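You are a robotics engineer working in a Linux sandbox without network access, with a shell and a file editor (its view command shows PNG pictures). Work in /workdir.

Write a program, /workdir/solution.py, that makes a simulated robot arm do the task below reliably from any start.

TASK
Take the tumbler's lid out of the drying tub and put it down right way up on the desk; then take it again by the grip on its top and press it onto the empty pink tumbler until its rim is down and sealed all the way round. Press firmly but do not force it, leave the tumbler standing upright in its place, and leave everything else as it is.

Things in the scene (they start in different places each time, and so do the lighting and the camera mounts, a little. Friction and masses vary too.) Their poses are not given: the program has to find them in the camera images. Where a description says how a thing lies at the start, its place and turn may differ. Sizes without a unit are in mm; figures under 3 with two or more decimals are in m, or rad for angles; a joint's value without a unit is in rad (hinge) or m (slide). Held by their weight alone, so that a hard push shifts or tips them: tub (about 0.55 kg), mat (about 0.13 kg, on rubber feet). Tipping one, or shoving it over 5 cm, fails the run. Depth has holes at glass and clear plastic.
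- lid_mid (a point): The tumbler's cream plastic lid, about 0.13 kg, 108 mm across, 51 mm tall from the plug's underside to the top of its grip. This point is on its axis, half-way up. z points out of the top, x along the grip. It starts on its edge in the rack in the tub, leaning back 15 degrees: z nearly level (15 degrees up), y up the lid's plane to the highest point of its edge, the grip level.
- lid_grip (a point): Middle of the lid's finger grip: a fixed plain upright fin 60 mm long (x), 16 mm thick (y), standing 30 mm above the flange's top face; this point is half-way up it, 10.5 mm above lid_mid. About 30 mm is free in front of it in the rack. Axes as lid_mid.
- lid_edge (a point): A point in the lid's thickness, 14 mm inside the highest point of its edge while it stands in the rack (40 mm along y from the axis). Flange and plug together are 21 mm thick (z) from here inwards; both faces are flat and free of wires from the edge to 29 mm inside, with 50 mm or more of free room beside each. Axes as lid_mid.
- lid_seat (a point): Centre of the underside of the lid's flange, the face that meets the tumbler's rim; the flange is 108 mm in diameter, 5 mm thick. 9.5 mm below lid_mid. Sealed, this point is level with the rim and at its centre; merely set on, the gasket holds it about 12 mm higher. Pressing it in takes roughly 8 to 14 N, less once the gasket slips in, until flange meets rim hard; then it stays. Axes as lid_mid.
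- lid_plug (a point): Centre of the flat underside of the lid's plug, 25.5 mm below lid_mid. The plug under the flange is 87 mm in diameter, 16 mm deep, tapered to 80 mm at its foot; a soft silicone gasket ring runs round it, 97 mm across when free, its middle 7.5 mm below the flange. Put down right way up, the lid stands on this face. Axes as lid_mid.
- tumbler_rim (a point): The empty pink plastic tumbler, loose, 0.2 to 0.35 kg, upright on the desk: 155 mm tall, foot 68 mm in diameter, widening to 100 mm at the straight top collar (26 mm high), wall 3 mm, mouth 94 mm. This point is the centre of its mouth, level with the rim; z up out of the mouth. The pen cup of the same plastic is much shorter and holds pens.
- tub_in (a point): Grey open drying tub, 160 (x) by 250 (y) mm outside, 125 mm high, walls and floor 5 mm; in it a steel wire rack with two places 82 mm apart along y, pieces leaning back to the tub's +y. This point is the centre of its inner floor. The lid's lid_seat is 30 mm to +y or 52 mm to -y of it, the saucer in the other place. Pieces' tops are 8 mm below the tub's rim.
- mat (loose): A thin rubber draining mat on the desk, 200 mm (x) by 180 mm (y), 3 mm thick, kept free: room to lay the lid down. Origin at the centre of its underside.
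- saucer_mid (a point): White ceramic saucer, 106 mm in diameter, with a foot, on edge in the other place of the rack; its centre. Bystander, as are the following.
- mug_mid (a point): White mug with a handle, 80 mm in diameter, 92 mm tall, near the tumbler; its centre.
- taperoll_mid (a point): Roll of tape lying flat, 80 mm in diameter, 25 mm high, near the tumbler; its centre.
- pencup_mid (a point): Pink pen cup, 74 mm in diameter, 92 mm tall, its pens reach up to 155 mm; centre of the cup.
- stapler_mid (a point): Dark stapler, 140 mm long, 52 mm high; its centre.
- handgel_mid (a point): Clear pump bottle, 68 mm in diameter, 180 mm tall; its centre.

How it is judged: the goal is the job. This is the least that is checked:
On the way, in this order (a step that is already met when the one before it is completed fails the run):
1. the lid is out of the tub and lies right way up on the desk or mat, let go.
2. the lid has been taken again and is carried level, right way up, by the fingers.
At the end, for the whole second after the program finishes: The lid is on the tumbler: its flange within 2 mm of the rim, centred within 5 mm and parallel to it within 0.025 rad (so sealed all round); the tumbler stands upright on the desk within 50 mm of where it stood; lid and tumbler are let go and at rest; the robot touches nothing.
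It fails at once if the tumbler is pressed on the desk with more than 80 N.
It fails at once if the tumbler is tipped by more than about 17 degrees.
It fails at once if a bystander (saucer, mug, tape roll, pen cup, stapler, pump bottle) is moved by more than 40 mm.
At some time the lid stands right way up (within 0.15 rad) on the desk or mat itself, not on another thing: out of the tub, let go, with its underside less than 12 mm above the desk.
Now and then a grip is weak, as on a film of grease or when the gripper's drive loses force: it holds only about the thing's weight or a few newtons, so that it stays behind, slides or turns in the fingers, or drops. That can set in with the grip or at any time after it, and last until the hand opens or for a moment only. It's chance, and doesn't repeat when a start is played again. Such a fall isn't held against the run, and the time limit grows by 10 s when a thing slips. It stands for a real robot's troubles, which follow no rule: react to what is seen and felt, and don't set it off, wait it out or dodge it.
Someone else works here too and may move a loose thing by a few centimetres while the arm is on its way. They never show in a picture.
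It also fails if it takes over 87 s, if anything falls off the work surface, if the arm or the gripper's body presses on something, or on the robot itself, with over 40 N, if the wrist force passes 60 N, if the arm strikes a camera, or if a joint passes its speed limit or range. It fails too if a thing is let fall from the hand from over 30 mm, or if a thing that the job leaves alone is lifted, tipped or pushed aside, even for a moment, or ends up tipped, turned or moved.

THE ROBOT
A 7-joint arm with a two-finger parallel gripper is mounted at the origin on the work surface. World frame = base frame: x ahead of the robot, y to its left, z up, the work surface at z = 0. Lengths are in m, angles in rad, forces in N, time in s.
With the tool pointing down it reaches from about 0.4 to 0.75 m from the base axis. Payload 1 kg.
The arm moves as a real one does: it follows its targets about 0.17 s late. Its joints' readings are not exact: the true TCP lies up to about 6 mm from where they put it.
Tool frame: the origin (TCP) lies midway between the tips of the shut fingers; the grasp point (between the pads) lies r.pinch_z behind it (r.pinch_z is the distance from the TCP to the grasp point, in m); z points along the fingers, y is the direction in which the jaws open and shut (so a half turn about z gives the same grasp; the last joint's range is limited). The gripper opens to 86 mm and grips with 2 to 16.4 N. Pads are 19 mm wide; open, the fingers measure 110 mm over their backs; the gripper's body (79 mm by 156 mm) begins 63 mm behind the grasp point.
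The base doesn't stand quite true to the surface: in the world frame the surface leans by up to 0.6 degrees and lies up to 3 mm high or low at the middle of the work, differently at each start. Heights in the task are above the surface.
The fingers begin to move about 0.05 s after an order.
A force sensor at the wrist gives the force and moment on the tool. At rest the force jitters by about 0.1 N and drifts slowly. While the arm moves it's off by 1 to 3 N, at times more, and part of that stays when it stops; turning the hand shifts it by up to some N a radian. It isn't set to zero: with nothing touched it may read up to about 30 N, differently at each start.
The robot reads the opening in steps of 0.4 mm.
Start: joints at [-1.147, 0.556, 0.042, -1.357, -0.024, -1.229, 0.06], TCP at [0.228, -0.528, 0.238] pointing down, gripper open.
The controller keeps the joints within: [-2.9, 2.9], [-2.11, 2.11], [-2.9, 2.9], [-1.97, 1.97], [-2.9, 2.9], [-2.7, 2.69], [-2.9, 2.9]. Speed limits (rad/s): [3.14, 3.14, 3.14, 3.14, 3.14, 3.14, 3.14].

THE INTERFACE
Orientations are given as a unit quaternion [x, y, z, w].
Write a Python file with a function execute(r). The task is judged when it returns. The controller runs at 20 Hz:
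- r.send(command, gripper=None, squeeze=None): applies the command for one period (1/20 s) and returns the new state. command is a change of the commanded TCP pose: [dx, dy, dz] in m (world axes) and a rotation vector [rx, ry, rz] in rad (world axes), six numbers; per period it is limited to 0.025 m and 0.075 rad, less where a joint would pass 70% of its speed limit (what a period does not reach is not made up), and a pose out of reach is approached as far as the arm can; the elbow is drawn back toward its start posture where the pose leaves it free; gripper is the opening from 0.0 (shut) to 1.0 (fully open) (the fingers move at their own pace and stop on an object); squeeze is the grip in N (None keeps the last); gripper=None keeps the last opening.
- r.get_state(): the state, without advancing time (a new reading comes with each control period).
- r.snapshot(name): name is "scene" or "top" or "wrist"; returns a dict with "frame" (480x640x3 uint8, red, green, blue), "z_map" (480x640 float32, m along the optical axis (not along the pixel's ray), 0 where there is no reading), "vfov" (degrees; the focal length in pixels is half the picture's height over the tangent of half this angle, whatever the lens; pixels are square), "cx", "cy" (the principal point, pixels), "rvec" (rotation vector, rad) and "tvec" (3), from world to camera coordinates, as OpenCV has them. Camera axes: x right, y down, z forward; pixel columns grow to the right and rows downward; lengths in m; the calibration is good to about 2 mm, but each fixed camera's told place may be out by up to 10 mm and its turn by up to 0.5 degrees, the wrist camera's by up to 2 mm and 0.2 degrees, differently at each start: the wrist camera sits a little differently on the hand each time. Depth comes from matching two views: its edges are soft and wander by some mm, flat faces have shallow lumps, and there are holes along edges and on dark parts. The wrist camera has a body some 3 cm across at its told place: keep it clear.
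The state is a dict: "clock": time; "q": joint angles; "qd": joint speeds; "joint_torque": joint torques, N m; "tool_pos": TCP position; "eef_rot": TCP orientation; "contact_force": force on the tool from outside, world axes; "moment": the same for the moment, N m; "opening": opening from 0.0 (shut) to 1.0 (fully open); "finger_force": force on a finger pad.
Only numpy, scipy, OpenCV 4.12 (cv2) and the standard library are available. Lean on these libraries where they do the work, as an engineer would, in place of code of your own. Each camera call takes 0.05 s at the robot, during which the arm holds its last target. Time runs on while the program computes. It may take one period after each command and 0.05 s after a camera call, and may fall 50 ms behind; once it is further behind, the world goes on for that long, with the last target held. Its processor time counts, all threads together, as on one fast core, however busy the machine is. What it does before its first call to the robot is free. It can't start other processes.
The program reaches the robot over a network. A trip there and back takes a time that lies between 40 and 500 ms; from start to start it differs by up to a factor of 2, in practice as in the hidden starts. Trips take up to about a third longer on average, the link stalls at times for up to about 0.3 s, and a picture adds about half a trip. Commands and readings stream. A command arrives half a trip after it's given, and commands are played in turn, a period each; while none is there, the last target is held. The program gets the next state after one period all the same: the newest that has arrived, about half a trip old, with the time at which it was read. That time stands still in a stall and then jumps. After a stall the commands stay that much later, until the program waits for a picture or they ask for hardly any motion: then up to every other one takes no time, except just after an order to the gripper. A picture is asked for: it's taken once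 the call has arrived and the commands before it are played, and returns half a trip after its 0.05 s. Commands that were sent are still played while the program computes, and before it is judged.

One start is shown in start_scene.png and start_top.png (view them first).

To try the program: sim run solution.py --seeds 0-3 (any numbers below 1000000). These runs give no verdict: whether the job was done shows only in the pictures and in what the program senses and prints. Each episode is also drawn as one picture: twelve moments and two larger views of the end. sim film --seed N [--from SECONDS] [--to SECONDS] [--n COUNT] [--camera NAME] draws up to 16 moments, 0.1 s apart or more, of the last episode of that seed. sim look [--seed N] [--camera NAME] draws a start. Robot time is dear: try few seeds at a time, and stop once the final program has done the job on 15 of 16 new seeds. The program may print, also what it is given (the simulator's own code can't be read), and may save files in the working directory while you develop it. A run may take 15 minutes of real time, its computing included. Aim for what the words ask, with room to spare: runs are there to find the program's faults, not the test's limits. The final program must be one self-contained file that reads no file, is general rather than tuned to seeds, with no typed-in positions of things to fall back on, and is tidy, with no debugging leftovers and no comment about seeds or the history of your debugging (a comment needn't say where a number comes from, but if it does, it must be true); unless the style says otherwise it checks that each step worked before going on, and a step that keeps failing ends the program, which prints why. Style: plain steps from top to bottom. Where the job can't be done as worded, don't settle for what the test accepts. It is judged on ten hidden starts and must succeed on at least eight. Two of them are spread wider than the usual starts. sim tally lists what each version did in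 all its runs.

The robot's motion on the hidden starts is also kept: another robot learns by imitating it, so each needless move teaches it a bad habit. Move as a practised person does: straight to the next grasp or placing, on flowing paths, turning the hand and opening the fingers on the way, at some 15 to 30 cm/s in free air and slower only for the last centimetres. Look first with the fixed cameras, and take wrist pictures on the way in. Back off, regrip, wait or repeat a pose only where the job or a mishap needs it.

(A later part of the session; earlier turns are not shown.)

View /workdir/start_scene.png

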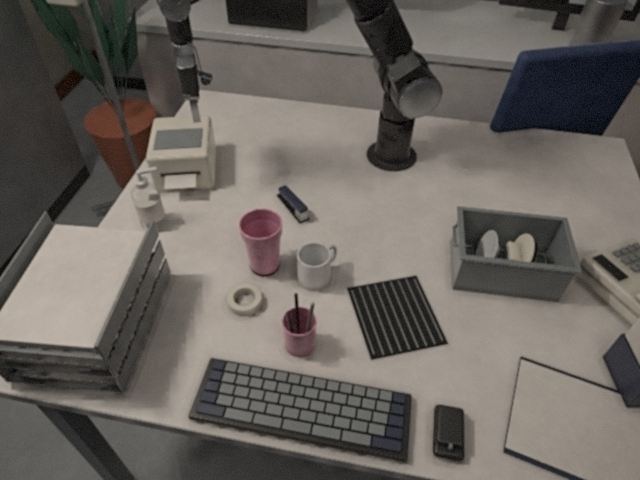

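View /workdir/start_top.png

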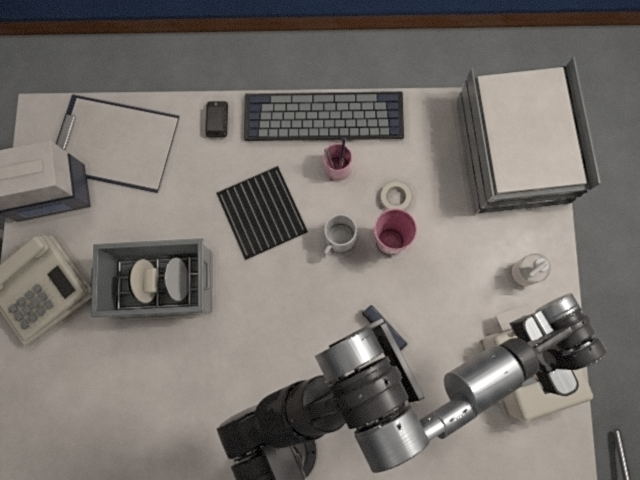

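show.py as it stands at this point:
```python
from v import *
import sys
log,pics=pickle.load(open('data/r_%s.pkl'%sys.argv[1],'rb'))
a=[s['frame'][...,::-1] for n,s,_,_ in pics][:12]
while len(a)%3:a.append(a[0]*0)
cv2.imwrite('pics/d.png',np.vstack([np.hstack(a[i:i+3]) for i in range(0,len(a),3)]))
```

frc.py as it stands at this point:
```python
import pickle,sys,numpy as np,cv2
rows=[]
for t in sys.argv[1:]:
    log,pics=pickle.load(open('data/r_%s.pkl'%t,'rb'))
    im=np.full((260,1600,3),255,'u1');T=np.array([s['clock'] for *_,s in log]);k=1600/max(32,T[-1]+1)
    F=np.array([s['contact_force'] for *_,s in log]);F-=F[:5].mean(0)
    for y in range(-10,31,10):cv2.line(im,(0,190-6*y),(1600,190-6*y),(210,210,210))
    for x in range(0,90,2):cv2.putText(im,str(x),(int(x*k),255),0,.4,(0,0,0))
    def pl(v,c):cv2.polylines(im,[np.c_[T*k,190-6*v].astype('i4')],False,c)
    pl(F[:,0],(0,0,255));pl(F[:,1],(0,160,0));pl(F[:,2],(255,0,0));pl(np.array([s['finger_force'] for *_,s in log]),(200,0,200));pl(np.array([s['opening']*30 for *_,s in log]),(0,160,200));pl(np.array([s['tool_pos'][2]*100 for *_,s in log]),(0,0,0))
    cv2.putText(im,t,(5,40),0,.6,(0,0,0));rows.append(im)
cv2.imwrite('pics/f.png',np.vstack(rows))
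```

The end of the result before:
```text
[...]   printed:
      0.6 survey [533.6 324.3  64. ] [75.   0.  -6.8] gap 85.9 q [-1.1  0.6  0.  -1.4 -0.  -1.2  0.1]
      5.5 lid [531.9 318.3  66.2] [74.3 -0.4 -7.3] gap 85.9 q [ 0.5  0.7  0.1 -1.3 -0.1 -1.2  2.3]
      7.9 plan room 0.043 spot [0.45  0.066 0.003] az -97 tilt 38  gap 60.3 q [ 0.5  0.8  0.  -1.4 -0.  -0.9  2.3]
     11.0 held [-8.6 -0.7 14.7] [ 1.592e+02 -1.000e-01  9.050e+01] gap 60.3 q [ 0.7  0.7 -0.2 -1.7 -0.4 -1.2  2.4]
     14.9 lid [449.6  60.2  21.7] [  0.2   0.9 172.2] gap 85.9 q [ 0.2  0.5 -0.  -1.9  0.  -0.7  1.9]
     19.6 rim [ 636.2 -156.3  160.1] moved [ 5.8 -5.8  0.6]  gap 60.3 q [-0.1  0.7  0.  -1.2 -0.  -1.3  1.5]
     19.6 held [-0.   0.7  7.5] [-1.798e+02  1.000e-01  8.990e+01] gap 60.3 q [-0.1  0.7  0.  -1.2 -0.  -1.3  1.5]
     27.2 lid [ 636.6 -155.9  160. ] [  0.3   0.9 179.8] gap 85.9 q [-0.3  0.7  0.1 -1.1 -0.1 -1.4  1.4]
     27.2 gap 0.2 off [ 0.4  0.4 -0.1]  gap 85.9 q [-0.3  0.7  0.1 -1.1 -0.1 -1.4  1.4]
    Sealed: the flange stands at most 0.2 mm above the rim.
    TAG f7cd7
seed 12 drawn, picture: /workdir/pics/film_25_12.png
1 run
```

```bash
cd /workdir; python3 show.py 87aa7; python3 frc.py 87aa7 c5d50 f7cd7; wc -l solution.py
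```

View /workdir/pics/d.png

View /workdir/pics/film_23_10.png

View /workdir/pics/f.png

```text
788 solution.py
```

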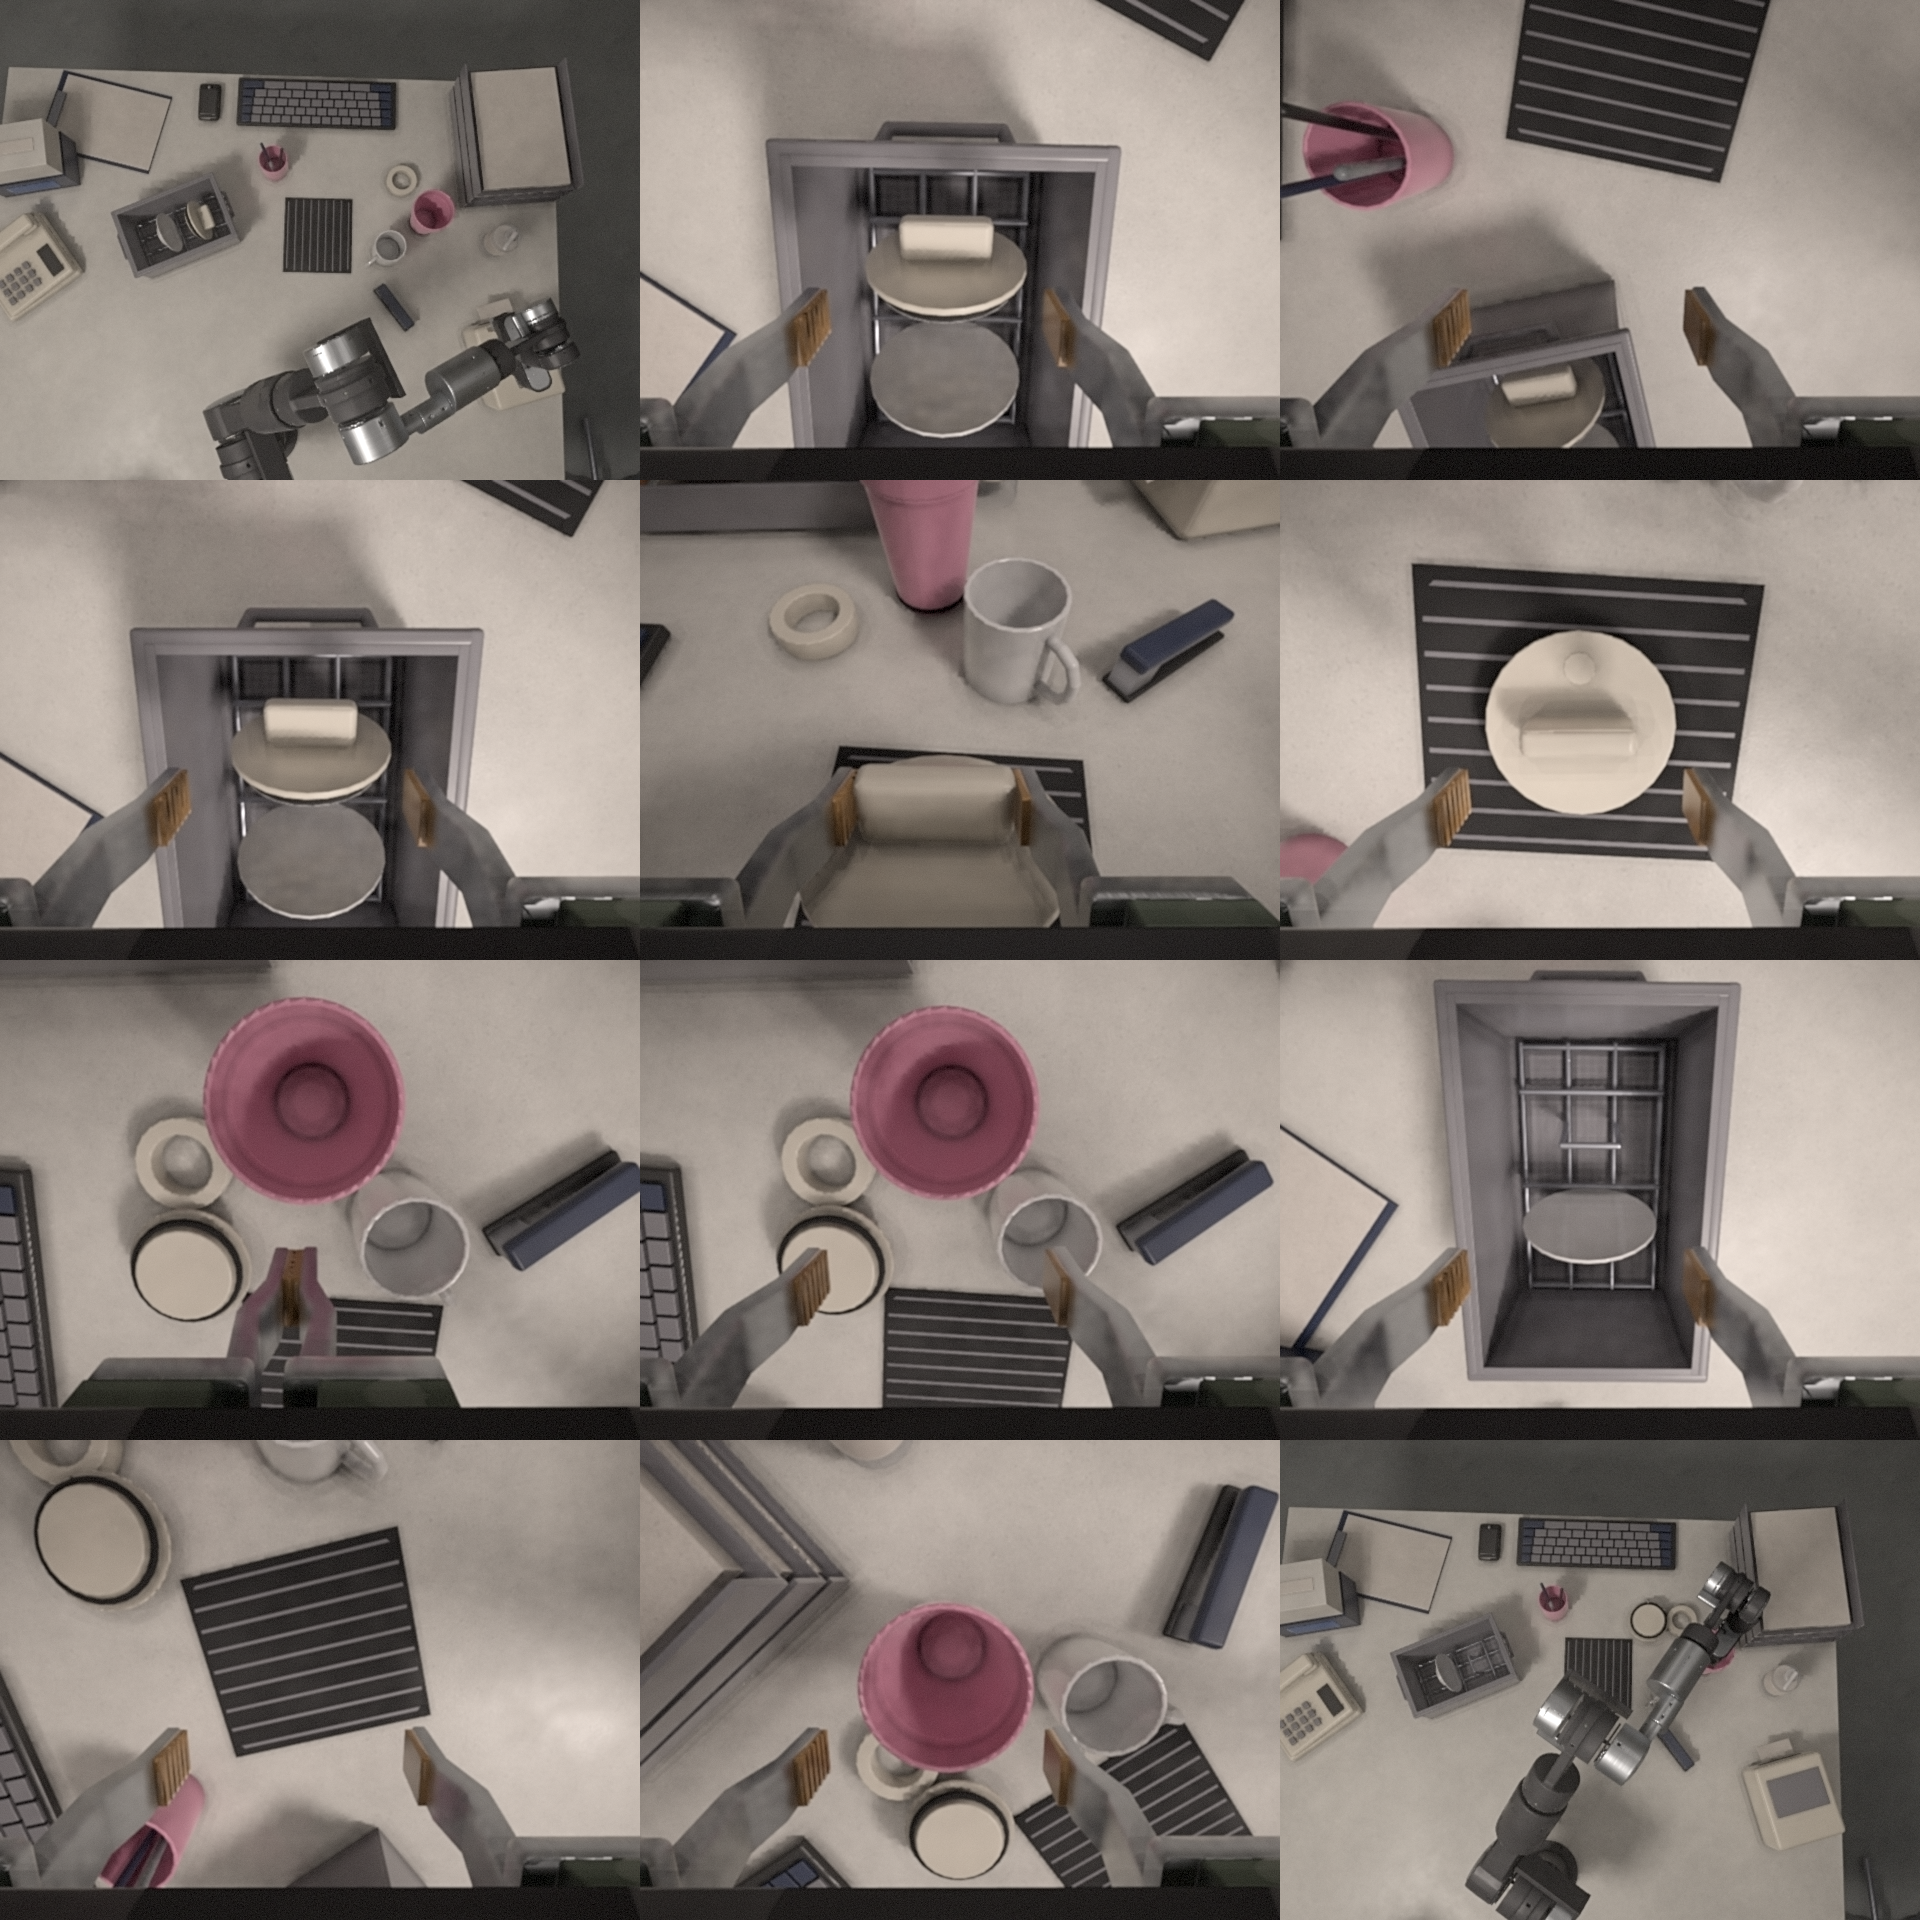

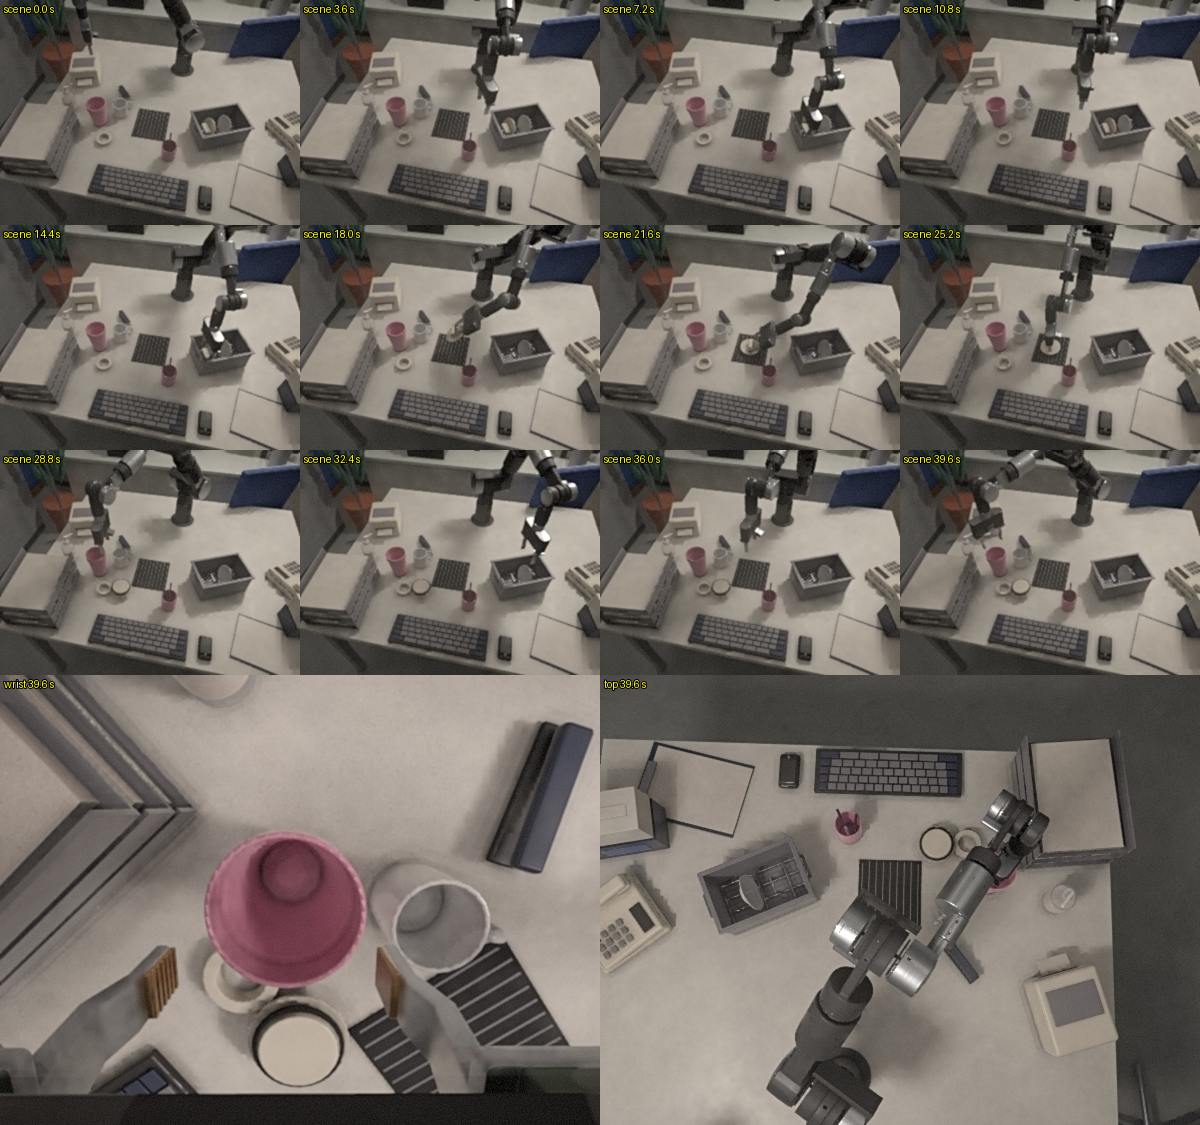

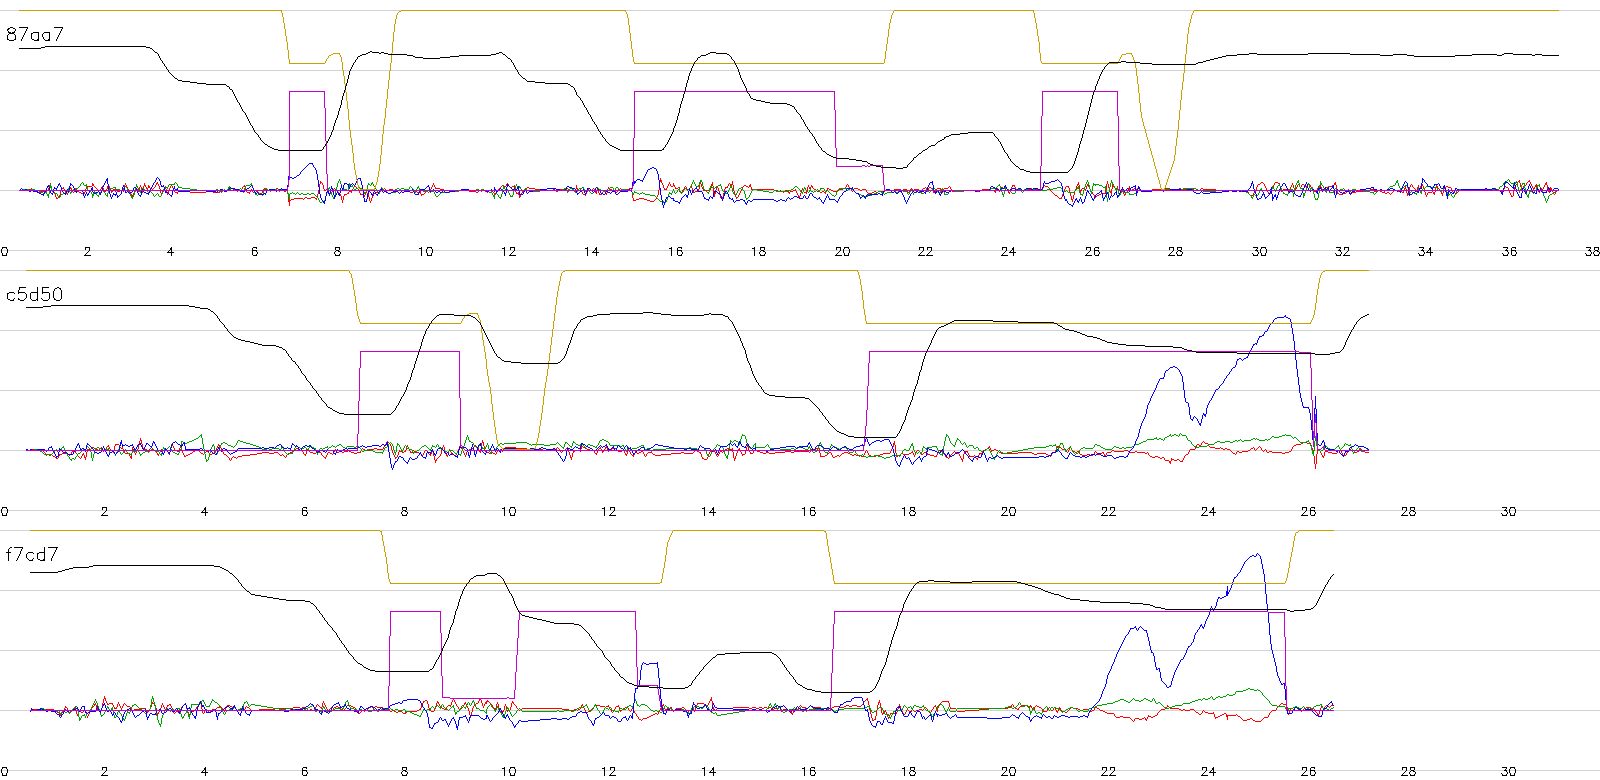

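```bash
cd /workdir; cat > t3.py <<'E'
from solution import *
import solution,glob,pickle
class R:
    def __init__(s,sh,st):s.sh,s.st=sh,st
    get_state=lambda s:s.st
    snapshot=lambda s,n:s.sh
    send=lambda s,*a:s.st
for f in sorted(glob.glob('data/r_*')):
    log,pics=pickle.load(open(f,'rb'));top=View(pics[0][1],1);d=Desk(top)
    q=(top.xyz-d.mat.p)@d.mat.R.as_matrix();m=top.ok&(abs(q[...,:2])<.07).all(-1)
    print(f,'mat light',(np.percentile(top.light[m],[50,90])/top.desk_light).round(2),'width',ndimage.distance_transform_edt(ndimage.binary_fill_holes(top.pink)).max().round(1))
    for n,s,st,_ in pics[1:]:
        if n!='wrist':continue
        v=Arm(R(s,st)).look();l=see_lid(v,Pose(v.tool.p,d.lid.R))
        if l is None:print('   none');continue
        on=v.ok.ravel()&(lid_distance(v.xyz.reshape(-1,3),l)<.001);b=v.depth_behind(place(l,LID_SAMPLES))
        print('   lean %2.0f warm'%np.degrees(lean(l)),np.percentile(v.warmth.ravel()[on],[10,50,90]).round(3),'light',(np.percentile(v.light.ravel()[on],10)/v.desk_light).round(2),'thru %.2f seen %.2f'%((b>.008).mean(),(abs(b)<.004).mean()),'h %.1f'%((l.p[2]-v.desk_z(l.p))*1e3))
E
python3 t3.py
```

```bash
cd /workdir; sed -n 1,290p solution.py
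```

```text
data/r_0e97a.pkl mat light [0.3  0.47] width 20.9
   lean 75 warm [0.054 0.064 0.077] light 0.51 thru 0.00 seen 0.48 h 63.7
   none
   lean  0 warm [0.047 0.052 0.064] light 0.85 thru 0.00 seen 0.68 h 19.1
   lean  0 warm [0.049 0.055 0.067] light 0.78 thru 0.00 seen 0.53 h 208.5
   lean  1 warm [0.049 0.054 0.066] light 0.82 thru 0.00 seen 0.67 h 155.1
data/r_0e9c9.pkl mat light [0.35 0.52] width 20.1
   lean 75 warm [0.044 0.089 0.107] light 0.56 thru 0.00 seen 0.48 h 64.4
   lean 31 warm [0.056 0.083 0.111] light 0.48 thru 0.00 seen 0.27 h 132.7
   lean  1 warm [0.038 0.046 0.092] light 0.63 thru 0.00 seen 0.69 h 19.3
   lean  1 warm [0.044 0.055 0.115] light 0.54 thru 0.00 seen 0.52 h 207.9
   lean  1 warm [0.044 0.05  0.097] light 0.58 thru 0.00 seen 0.72 h 155.5
data/r_0fe0f.pkl mat light [0.32 0.45] width 20.0
   lean 75 warm [0.063 0.083 0.094] light 0.55 thru 0.00 seen 0.48 h 63.7
   lean 31 warm [0.067 0.091 0.113] light 0.54 thru 0.00 seen 0.27 h 127.8
   lean  1 warm [0.055 0.06  0.086] light 0.69 thru 0.00 seen 0.74 h 19.3
   lean  1 warm [0.052 0.067 0.119] light 0.6 thru 0.00 seen 0.57 h 197.2
   lean  1 warm [0.057 0.063 0.099] light 0.59 thru 0.00 seen 0.72 h 154.3
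data/r_3abd0.pkl mat light [0.32 0.45] width 21.0
   lean 75 warm [0.044 0.079 0.101] light 0.55 thru 0.00 seen 0.49 h 64.3
   lean 31 warm [0.06  0.072 0.101] light 0.55 thru 0.00 seen 0.27 h 108.4
   lean  1 warm [0.037 0.046 0.077] light 0.68 thru 0.00 seen 0.73 h 19.4
   lean  1 warm [0.036 0.05  0.092] light 0.73 thru 0.00 seen 0.56 h 205.3
   lean  0 warm [0.039 0.045 0.073] light 0.73 thru 0.00 seen 0.69 h 155.1
data/r_3d280.pkl mat light [0.33 0.47] width 20.2
   lean 74 warm [0.036 0.06  0.078] light 0.56 thru 0.00 seen 0.49 h 64.0
   lean 29 warm [0.045 0.061 0.086] light 0.57 thru 0.00 seen 0.30 h 131.1
   lean  1 warm [0.029 0.038 0.065] light 0.69 thru 0.00 seen 0.70 h 19.1
   lean  1 warm [0.032 0.044 0.071] light 0.65 thru 0.00 seen 0.56 h 202.3
   lean  1 warm [0.033 0.039 0.062] light 0.72 thru 0.00 seen 0.67 h 154.5
data/r_4aee6.pkl mat light [0.24 0.39] width 20.4
   lean 75 warm [0.056 0.095 0.113] light 0.53 thru 0.00 seen 0.49 h 64.0
   lean 38 warm [0.081 0.095 0.12 ] light 0.56 thru 0.00 seen 0.30 h 131.6
   lean  0 warm [0.056 0.064 0.098] light 0.6 thru 0.00 seen 0.73 h 19.4
   lean  0 warm [0.055 0.074 0.119] light 0.57 thru 0.00 seen 0.56 h 197.8
   lean  0 warm [0.061 0.068 0.101] light 0.6 thru 0.00 seen 0.72 h 154.8
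data/r_87aa7.pkl mat light [0.36 0.47] width 20.6
   lean 75 warm [0.042 0.076 0.097] light 0.55 thru 0.00 seen 0.48 h 63.7
   lean 75 warm [0.045 0.085 0.11 ] light 0.45 thru 0.00 seen 0.42 h 64.2
   lean 74 warm [0.043 0.077 0.095] light 0.57 thru 0.00 seen 0.48 h 63.6
   lean 30 warm [0.057 0.083 0.111] light 0.48 thru 0.00 seen 0.30 h 129.7
   lean  0 warm [0.04  0.046 0.078] light 0.78 thru 0.00 seen 0.72 h 19.1
   none
   none
   none
   none
   none
data/r_a05ef.pkl mat light [0.22 0.32] width 20.4
   lean 75 warm [0.062 0.078 0.089] light 0.64 thru 0.00 seen 0.49 h 63.4
   lean 37 warm [0.066 0.082 0.111] light 0.56 thru 0.00 seen 0.30 h 133.0
   lean  0 warm [0.057 0.061 0.076] light 0.8 thru 0.00 seen 0.68 h 19.5
   lean  0 warm [0.059 0.064 0.111] light 0.56 thru 0.00 seen 0.52 h 199.4
   lean  0 warm [0.06  0.064 0.084] light 0.68 thru 0.00 seen 0.65 h 155.6
data/r_c0555.pkl mat light [0.29 0.44] width 20.2
   lean 75 warm [0.074 0.105 0.127] light 0.53 thru 0.00 seen 0.49 h 64.6
   lean 38 warm [0.099 0.114 0.147] light 0.48 thru 0.00 seen 0.27 h 134.1
   lean  0 warm [0.071 0.079 0.115] light 0.64 thru 0.00 seen 0.67 h 19.2
   lean  1 warm [0.076 0.088 0.127] light 0.63 thru 0.00 seen 0.57 h 216.8
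   lean  0 warm [0.082 0.087 0.119] light 0.61 thru 0.00 seen 0.66 h 155.5
data/r_c5d50.pkl mat light [0.31 0.44] width 20.0
   lean 74 warm [0.061 0.068 0.082] light 0.57 thru 0.00 seen 0.49 h 64.4
   none
   lean  1 warm [0.056 0.064 0.08 ] light 0.81 thru 0.00 seen 0.66 h 16.0
   lean  0 warm [0.059 0.065 0.078] light 0.77 thru 0.00 seen 0.68 h 16.1
   lean  0 warm [0.055 0.061 0.075] light 0.79 thru 0.00 seen 0.56 h 207.1
   lean  0 warm [0.054 0.059 0.072] light 0.79 thru 0.00 seen 0.69 h 155.4
data/r_d0dcb.pkl mat light [0.28 0.41] width 20.0
   lean 75 warm [0.08  0.098 0.113] light 0.59 thru 0.00 seen 0.49 h 63.8
   lean 37 warm [0.09  0.111 0.136] light 0.51 thru 0.00 seen 0.31 h 130.9
   lean  0 warm [0.076 0.082 0.107] light 0.74 thru 0.00 seen 0.69 h 19.1
   lean  0 warm [0.085 0.092 0.134] light 0.6 thru 0.00 seen 0.57 h 195.3
   lean  0 warm [0.082 0.088 0.111] light 0.66 thru 0.00 seen 0.66 h 154.1
data/r_f0e5d.pkl mat light [0.34 0.44] width 20.8
   lean 75 warm [0.084 0.101 0.118] light 0.67 thru 0.00 seen 0.50 h 64.4
   lean 30 warm [0.09  0.115 0.14 ] light 0.53 thru 0.00 seen 0.28 h 130.0
   lean  0 warm [0.079 0.085 0.11 ] light 0.68 thru 0.00 seen 0.68 h 19.4
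   lean  0 warm [0.08  0.091 0.144] light 0.54 thru 0.00 seen 0.52 h 206.7
   lean  0 warm [0.084 0.089 0.129] light 0.58 thru 0.00 seen 0.66 h 155.8
data/r_f7cd7.pkl mat light [0.31 0.47] width 20.6
   lean 74 warm [0.076 0.081 0.104] light 0.49 thru 0.00 seen 0.49 h 63.6
   lean 17 warm [0.077 0.088 0.144] light 0.41 thru 0.00 seen 0.64 h 124.9
   lean  1 warm [0.071 0.076 0.088] light 0.82 thru 0.00 seen 0.69 h 19.2
   lean  1 warm [0.075 0.081 0.093] light 0.77 thru 0.00 seen 0.57 h 202.2
   lean  1 warm [0.075 0.08  0.093] light 0.87 thru 0.00 seen 0.66 h 155.1
```

```text
"""Take the lid out of the drying tub, lay it on the mat, take it again and seal the tumbler."""
from collections import namedtuple

import cv2
import numpy as np
from scipy import ndimage
from scipy.optimize import least_squares
from scipy.spatial.transform import Rotation as Rot

UP = np.array([0.0, 0.0, 1.0])
DT = 0.05

# Things. The lid's frame has its origin at the seat, z out of the top, x along the fin.
FLANGE_R, FLANGE_T = 0.054, 0.005
PLUG_FOOT_R, PLUG_T = 0.040, 0.016
FIN_HALF, FIN_MID = np.array([0.030, 0.008, 0.015]), np.array([0.0, 0.0, 0.020])
FIN_ROUND = 0.002
TUB_HALF, TUB_H = np.array([0.080, 0.125]), 0.125
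RACK_PLACES, RACK_LEAN, RACK_SEAT_H = (0.030, -0.052), np.radians(15), 0.064
TUMBLER_R, TUMBLER_WALL, TUMBLER_H = 0.050, 0.003, 0.155
MAT_T = 0.003

# Robot.
JAW = 0.086
FIRM, LIGHT = 16.4, 4.0
FAST, NEAR, SLOW = 0.28, 0.12, 0.04
TURN_RATE = 0.9
CARRY_H = 0.225
BODY_BACK = 0.063
PRESS_ENOUGH, PRESS_MOST = 20.0, 28.0
TRIES, LAST_START = 4, 72.0
SHOULDER, WRIST_BACK, WRIST_REACH = np.array([0.0, 0.0, 0.282]), 0.309, (0.49, 0.76)

# Height map of the desk.
CELL, MAP_ORIGIN, MAP_SHAPE = 0.005, np.array([0.0, -0.7]), (190, 290)

Pose = namedtuple("Pose", "p R")


class Failed(Exception):
    """A step that cannot be completed."""


def unit(v):
    return v / np.linalg.norm(v)


def azimuth(v):
    return np.arctan2(v[1], v[0])


def heading(angle):
    return np.array([np.cos(angle), np.sin(angle), 0.0])


def frame(x, z):
    """The rotation with this z axis whose x axis lies nearest to x."""
    z = unit(z)
    y = unit(np.cross(z, x))
    return Rot.from_matrix(np.c_[np.cross(y, z), y, z])


def hand(angle, tilt=0.0):
    """Hand pointing down with its camera towards the azimuth, fingers swung that way by tilt."""
    return frame(heading(angle), -UP) * Rot.from_rotvec([0, tilt, 0])


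def place(pose, local):
    return pose.p + pose.R.apply(local)


def axis(pose, i):
    return pose.R.as_matrix()[:, i]


def lean(pose):
    return np.arccos(np.clip(axis(pose, 2)[2], -1, 1))


def shifted(pose, by):
    return Pose(pose.p + by, pose.R)


def relative(tool, thing):
    return Pose(tool.R.inv().apply(thing.p - tool.p), tool.R.inv() * thing.R)


def carried(tool, held):
    return Pose(place(tool, held.p), tool.R * held.R)


def wrap(angle):
    return (angle + np.pi) % (2 * np.pi) - np.pi


def at_z(p, z):
    return np.r_[p[:2], z]


def thin(points, most):
    return points[:: len(points) // most + 1]


# ---------------------------------------------------------------- seeing

class View:
    """A picture as world points, with their colours and their heights above the desk."""

    def __init__(self, shot, step):
        self.R, self.t = Rot.from_rotvec(shot["rvec"]), shot["tvec"]
        self.eye = -self.R.inv().apply(self.t)
        self.f = 240 / np.tan(np.radians(shot["vfov"]) / 2)
        self.centre = np.array([shot["cx"], shot["cy"]])
        self.depth = shot["z_map"]
        z = self.depth[::step, ::step]
        v, u = np.mgrid[0:480:step, 0:640:step]
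        rays = np.dstack([(u - shot["cx"]) / self.f, (v - shot["cy"]) / self.f, np.ones(u.shape)])
        self.rays = rays @ self.R.as_matrix()
        self.xyz = self.eye + self.rays * z[..., None]
        self.ok = z > 0

        rgb = cv2.blur(shot["frame"].astype(np.float32), (3, 3))[::step, ::step] + 1
        red, green, blue = np.log(rgb).transpose(2, 0, 1)
        self.light = rgb.mean(2)
        low = self.ok & (abs(self.xyz[..., 2]) < 0.03) & (np.hypot(*self.xyz[..., :2].T).T < 0.85)
        desk = low & (self.light > 0.6 * np.percentile(self.light[low], 80))
        self.desk_light = np.median(self.light[desk])
        self.warmth = red - blue - np.median((red - blue)[desk])
        redness = red - green - np.median((red - green)[desk])
        self.pink = (redness > 0.17) & (redness > self.warmth + 0.03)

        p = thin(self.xyz[desk], 2000)
        A = np.c_[p[:, :2], np.ones(len(p))]
        self.plane = np.array([0, 0, np.median(p[:, 2])])
        for band in (0.015, 0.008, 0.005):
            near = abs(A @ self.plane - p[:, 2]) < band
            self.plane = np.linalg.lstsq(A[near], p[near, 2], rcond=None)[0]
        self.h = self.xyz[..., 2] - self.desk_z(self.xyz)

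    def desk_z(self, p):
        return p[..., :2] @ self.plane[:2] + self.plane[2]

    def desk_normal(self):
        return unit(np.r_[-self.plane[:2], 1.0])

    def at_height(self, mask, height):
        """Where the masked pixels' rays meet a level at this height above the desk."""
        rays = self.rays[mask]
        drop = self.desk_z(self.eye) + height - self.eye[2]
        return self.eye + rays * (drop / (rays[:, 2] - rays[:, :2] @ self.plane[:2]))[:, None]

    def depth_behind(self, points):
        """How far behind each point in the picture the seen surface lies (NaN if unseen)."""
        c = self.R.apply(points) + self.t
        u, v = (c[:, :2] / c[:, 2:] * self.f + self.centre).T
        z = ndimage.map_coordinates(self.depth, [v, u], order=0)
        return np.where(z > 0, z - c[:, 2], np.nan)


def blobs(mask, least):
    count, labels, stats, _ = cv2.connectedComponentsWithStats(mask.astype(np.uint8))
    return [labels == i for i in range(1, count) if stats[i, cv2.CC_STAT_AREA] >= least]


def raise_map(heights, points, h):
    ij = np.round((points[:, :2] - MAP_ORIGIN) / CELL).astype(int)
    inside = ((ij >= 0) & (ij < MAP_SHAPE)).all(1)
    np.maximum.at(heights, tuple(ij[inside].T), np.broadcast_to(h, len(ij))[inside])


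def height_map(top):
    heights = np.zeros(MAP_SHAPE)
    below_arm = top.ok & (top.h < 0.21)
    raise_map(heights, top.xyz[below_arm], top.h[below_arm])
    return heights


def find_tub(top, heights):
    """The tub's pose, up to a half turn, from the rectangle of its rim."""
    def off_rim(xy, yaw):
        local = abs(xy @ Rot.from_euler("z", yaw).as_matrix()[:2, :2])
        return (local - TUB_HALF + 0.0025).max(-1)

    at_rim = (abs(heights - TUB_H) < 0.022).astype(np.float32)
    patch = np.mgrid[-35:36, -35:36].transpose(1, 2, 0) * CELL
    matches = []
    for yaw in np.radians(np.arange(-90, 90, 6)):
        d = off_rim(patch, yaw)
        template = (abs(d) < 0.008) - 0.7 * (abs(abs(d) - 0.022) < 0.005)
        score = cv2.filter2D(at_rim, -1, template.astype(np.float32))
        best = np.unravel_index(score.argmax(), MAP_SHAPE)
        matches.append((score[best], *(MAP_ORIGIN + CELL * np.array(best)), yaw))
    score, *x = max(matches)
    if score < 120:
        raise Failed("no tub in sight")
    rim = top.xyz[top.ok & (abs(top.h - TUB_H) < 0.015)][:, :2]
    rim = rim[abs(off_rim(rim - x[:2], x[2])) < 0.015]
    x = least_squares(lambda x: off_rim(rim - x[:2], x[2]), x, loss="soft_l1", f_scale=0.004).x
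    return Pose(np.r_[x[:2], 0.0], Rot.from_euler("z", x[2]))


def find_lid_in_rack(top, tub):
    """Of the four ways the lid can stand in the rack, the one that covers most cream colour."""
    local = (top.xyz - tub.p) @ tub.R.as_matrix()
    pieces = top.ok & (abs(local[..., :2]) < [0.055, 0.105]).all(-1) & (top.h > 0.05)
    pieces &= top.light > 0.6 * np.percentile(top.light[pieces], 90)
    points = np.c_[top.xyz[pieces][:, :2], top.h[pieces]]
    cream = np.clip(top.warmth[pieces] - np.percentile(top.warmth[pieces], 25), -0.1, 0.1)
    ways = []
    for back in (axis(tub, 1), -axis(tub, 1)):
        face = -np.cos(RACK_LEAN) * back + np.sin(RACK_LEAN) * UP
        for y in RACK_PLACES:
            ways.append(Pose(tub.p + y * back + RACK_SEAT_H * UP, frame(np.cross(back, UP), face)))
    return max(ways, key=lambda lid: cream[lid_distance(points, lid) < 0.008].sum())


def find_mat(top):
    dark = (top.light < 0.55 * top.desk_light) & ~(top.ok & (abs(top.h) > 0.015))
    dark = cv2.morphologyEx(dark.astype(np.uint8), cv2.MORPH_CLOSE, np.ones((5, 5)))
    dark = cv2.morphologyEx(dark, cv2.MORPH_OPEN, np.ones((15, 15)))
    found = []
    for blob in blobs(dark, 2000):
        centre, size, turn = cv2.minAreaRect(top.at_height(blob, MAT_T)[:, :2].astype(np.float32))
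        found.append((abs(np.sort(size) - [0.18, 0.20]).sum(), *centre, turn))
    if not found or min(found)[0] > 0.08:
        raise Failed("no mat in sight")
    _, x, y, turn = min(found)
    return Pose(np.array([x, y, MAT_T]), Rot.from_euler("z", turn, degrees=True))


def find_tumbler(top):
    """The rough centre of the tumbler's mouth: the widest pink thing."""
    pink = ndimage.binary_fill_holes(top.pink & ~(top.ok & (top.h < -0.05)))
    width = ndimage.distance_transform_edt(pink)
    if width.max() < 15:
        raise Failed("no tumbler in sight")
    return top.at_height(width > width.max() - 2, TUMBLER_H).mean(0)


def lid_distance(points, lid):
    """Distance from the lid's top face and fin. Their outline is drawn in a little, so that
    points on opposite edges centre a fit between them."""
    q = (points - lid.p) @ lid.R.as_matrix()
    beyond = np.maximum(np.hypot(q[:, 0], q[:, 1]) - FLANGE_R + 0.0015, 0)
    face = np.hypot(beyond, q[:, 2] - FLANGE_T)
    d = abs(q - FIN_MID) - (FIN_HALF - [0.001, 0, 0]) + FIN_ROUND
    fin = np.linalg.norm(np.maximum(d, 0), axis=1) + np.minimum(d.max(1), 0) - FIN_ROUND
    return np.minimum(face, abs(fin))


def fit_lid(points, lid):
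    def moved(x):
        return Pose(lid.p + x[:3], Rot.from_rotvec(x[3:] / FLANGE_R) * lid.R)

    x = np.zeros(6)
    for band, scale in ((0.02, 0.004), (0.006, 0.001)):
        near = points[lid_distance(points, moved(x)) < band]
        if len(near) < 20:
            break
        x = least_squares(lambda x: lid_distance(near, moved(x)), x, loss="cauchy",
                          f_scale=scale, x_scale=0.01, ftol=1e-4, gtol=None, max_nfev=20).x
    return moved(x)


LID_SAMPLES = np.array([[r * np.cos(a), r * np.sin(a), FLANGE_T]
                        for r in (0.02, 0.035, 0.049) for a in np.arange(24) * np.pi / 12]
                       + [[x, 0, z] for x in np.linspace(-0.025, 0.025, 8) for z in (0.02, 0.031)])


def is_lid(view, points, lid):
    """True if the picture shows much of a lid so placed, and nowhere sees through it."""
    behind = view.depth_behind(place(lid, LID_SAMPLES))
    d = lid_distance(points, lid)
    on_fin = (d < 0.003) & ((points - lid.p) @ axis(lid, 2) > 0.015)
    return ((behind > 0.008).mean() < 0.08 and (abs(behind) < 0.004).mean() > 0.12
            and (d < 0.0025).sum() > 0.65 * (d < 0.008).sum() and on_fin.sum() > 15)


def lid_candidates(view, points):
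    """Poses that take one of the larger flat faces among the points for the lid's top."""
    rng = np.random.default_rng(0)
    rest = points
    for _ in range(3):
        if len(rest) < 60:
            return
        a, b, c = rest[rng.integers(len(rest), size=(3, 100))]
        normals = np.cross(b - a, c - a) + 1e-12
        normals /= np.linalg.norm(normals, axis=1, keepdims=True)
        flat = abs(rest @ normals.T - (a * normals).sum(1)) < 0.0015
        i = flat.sum(0).argmax()
```

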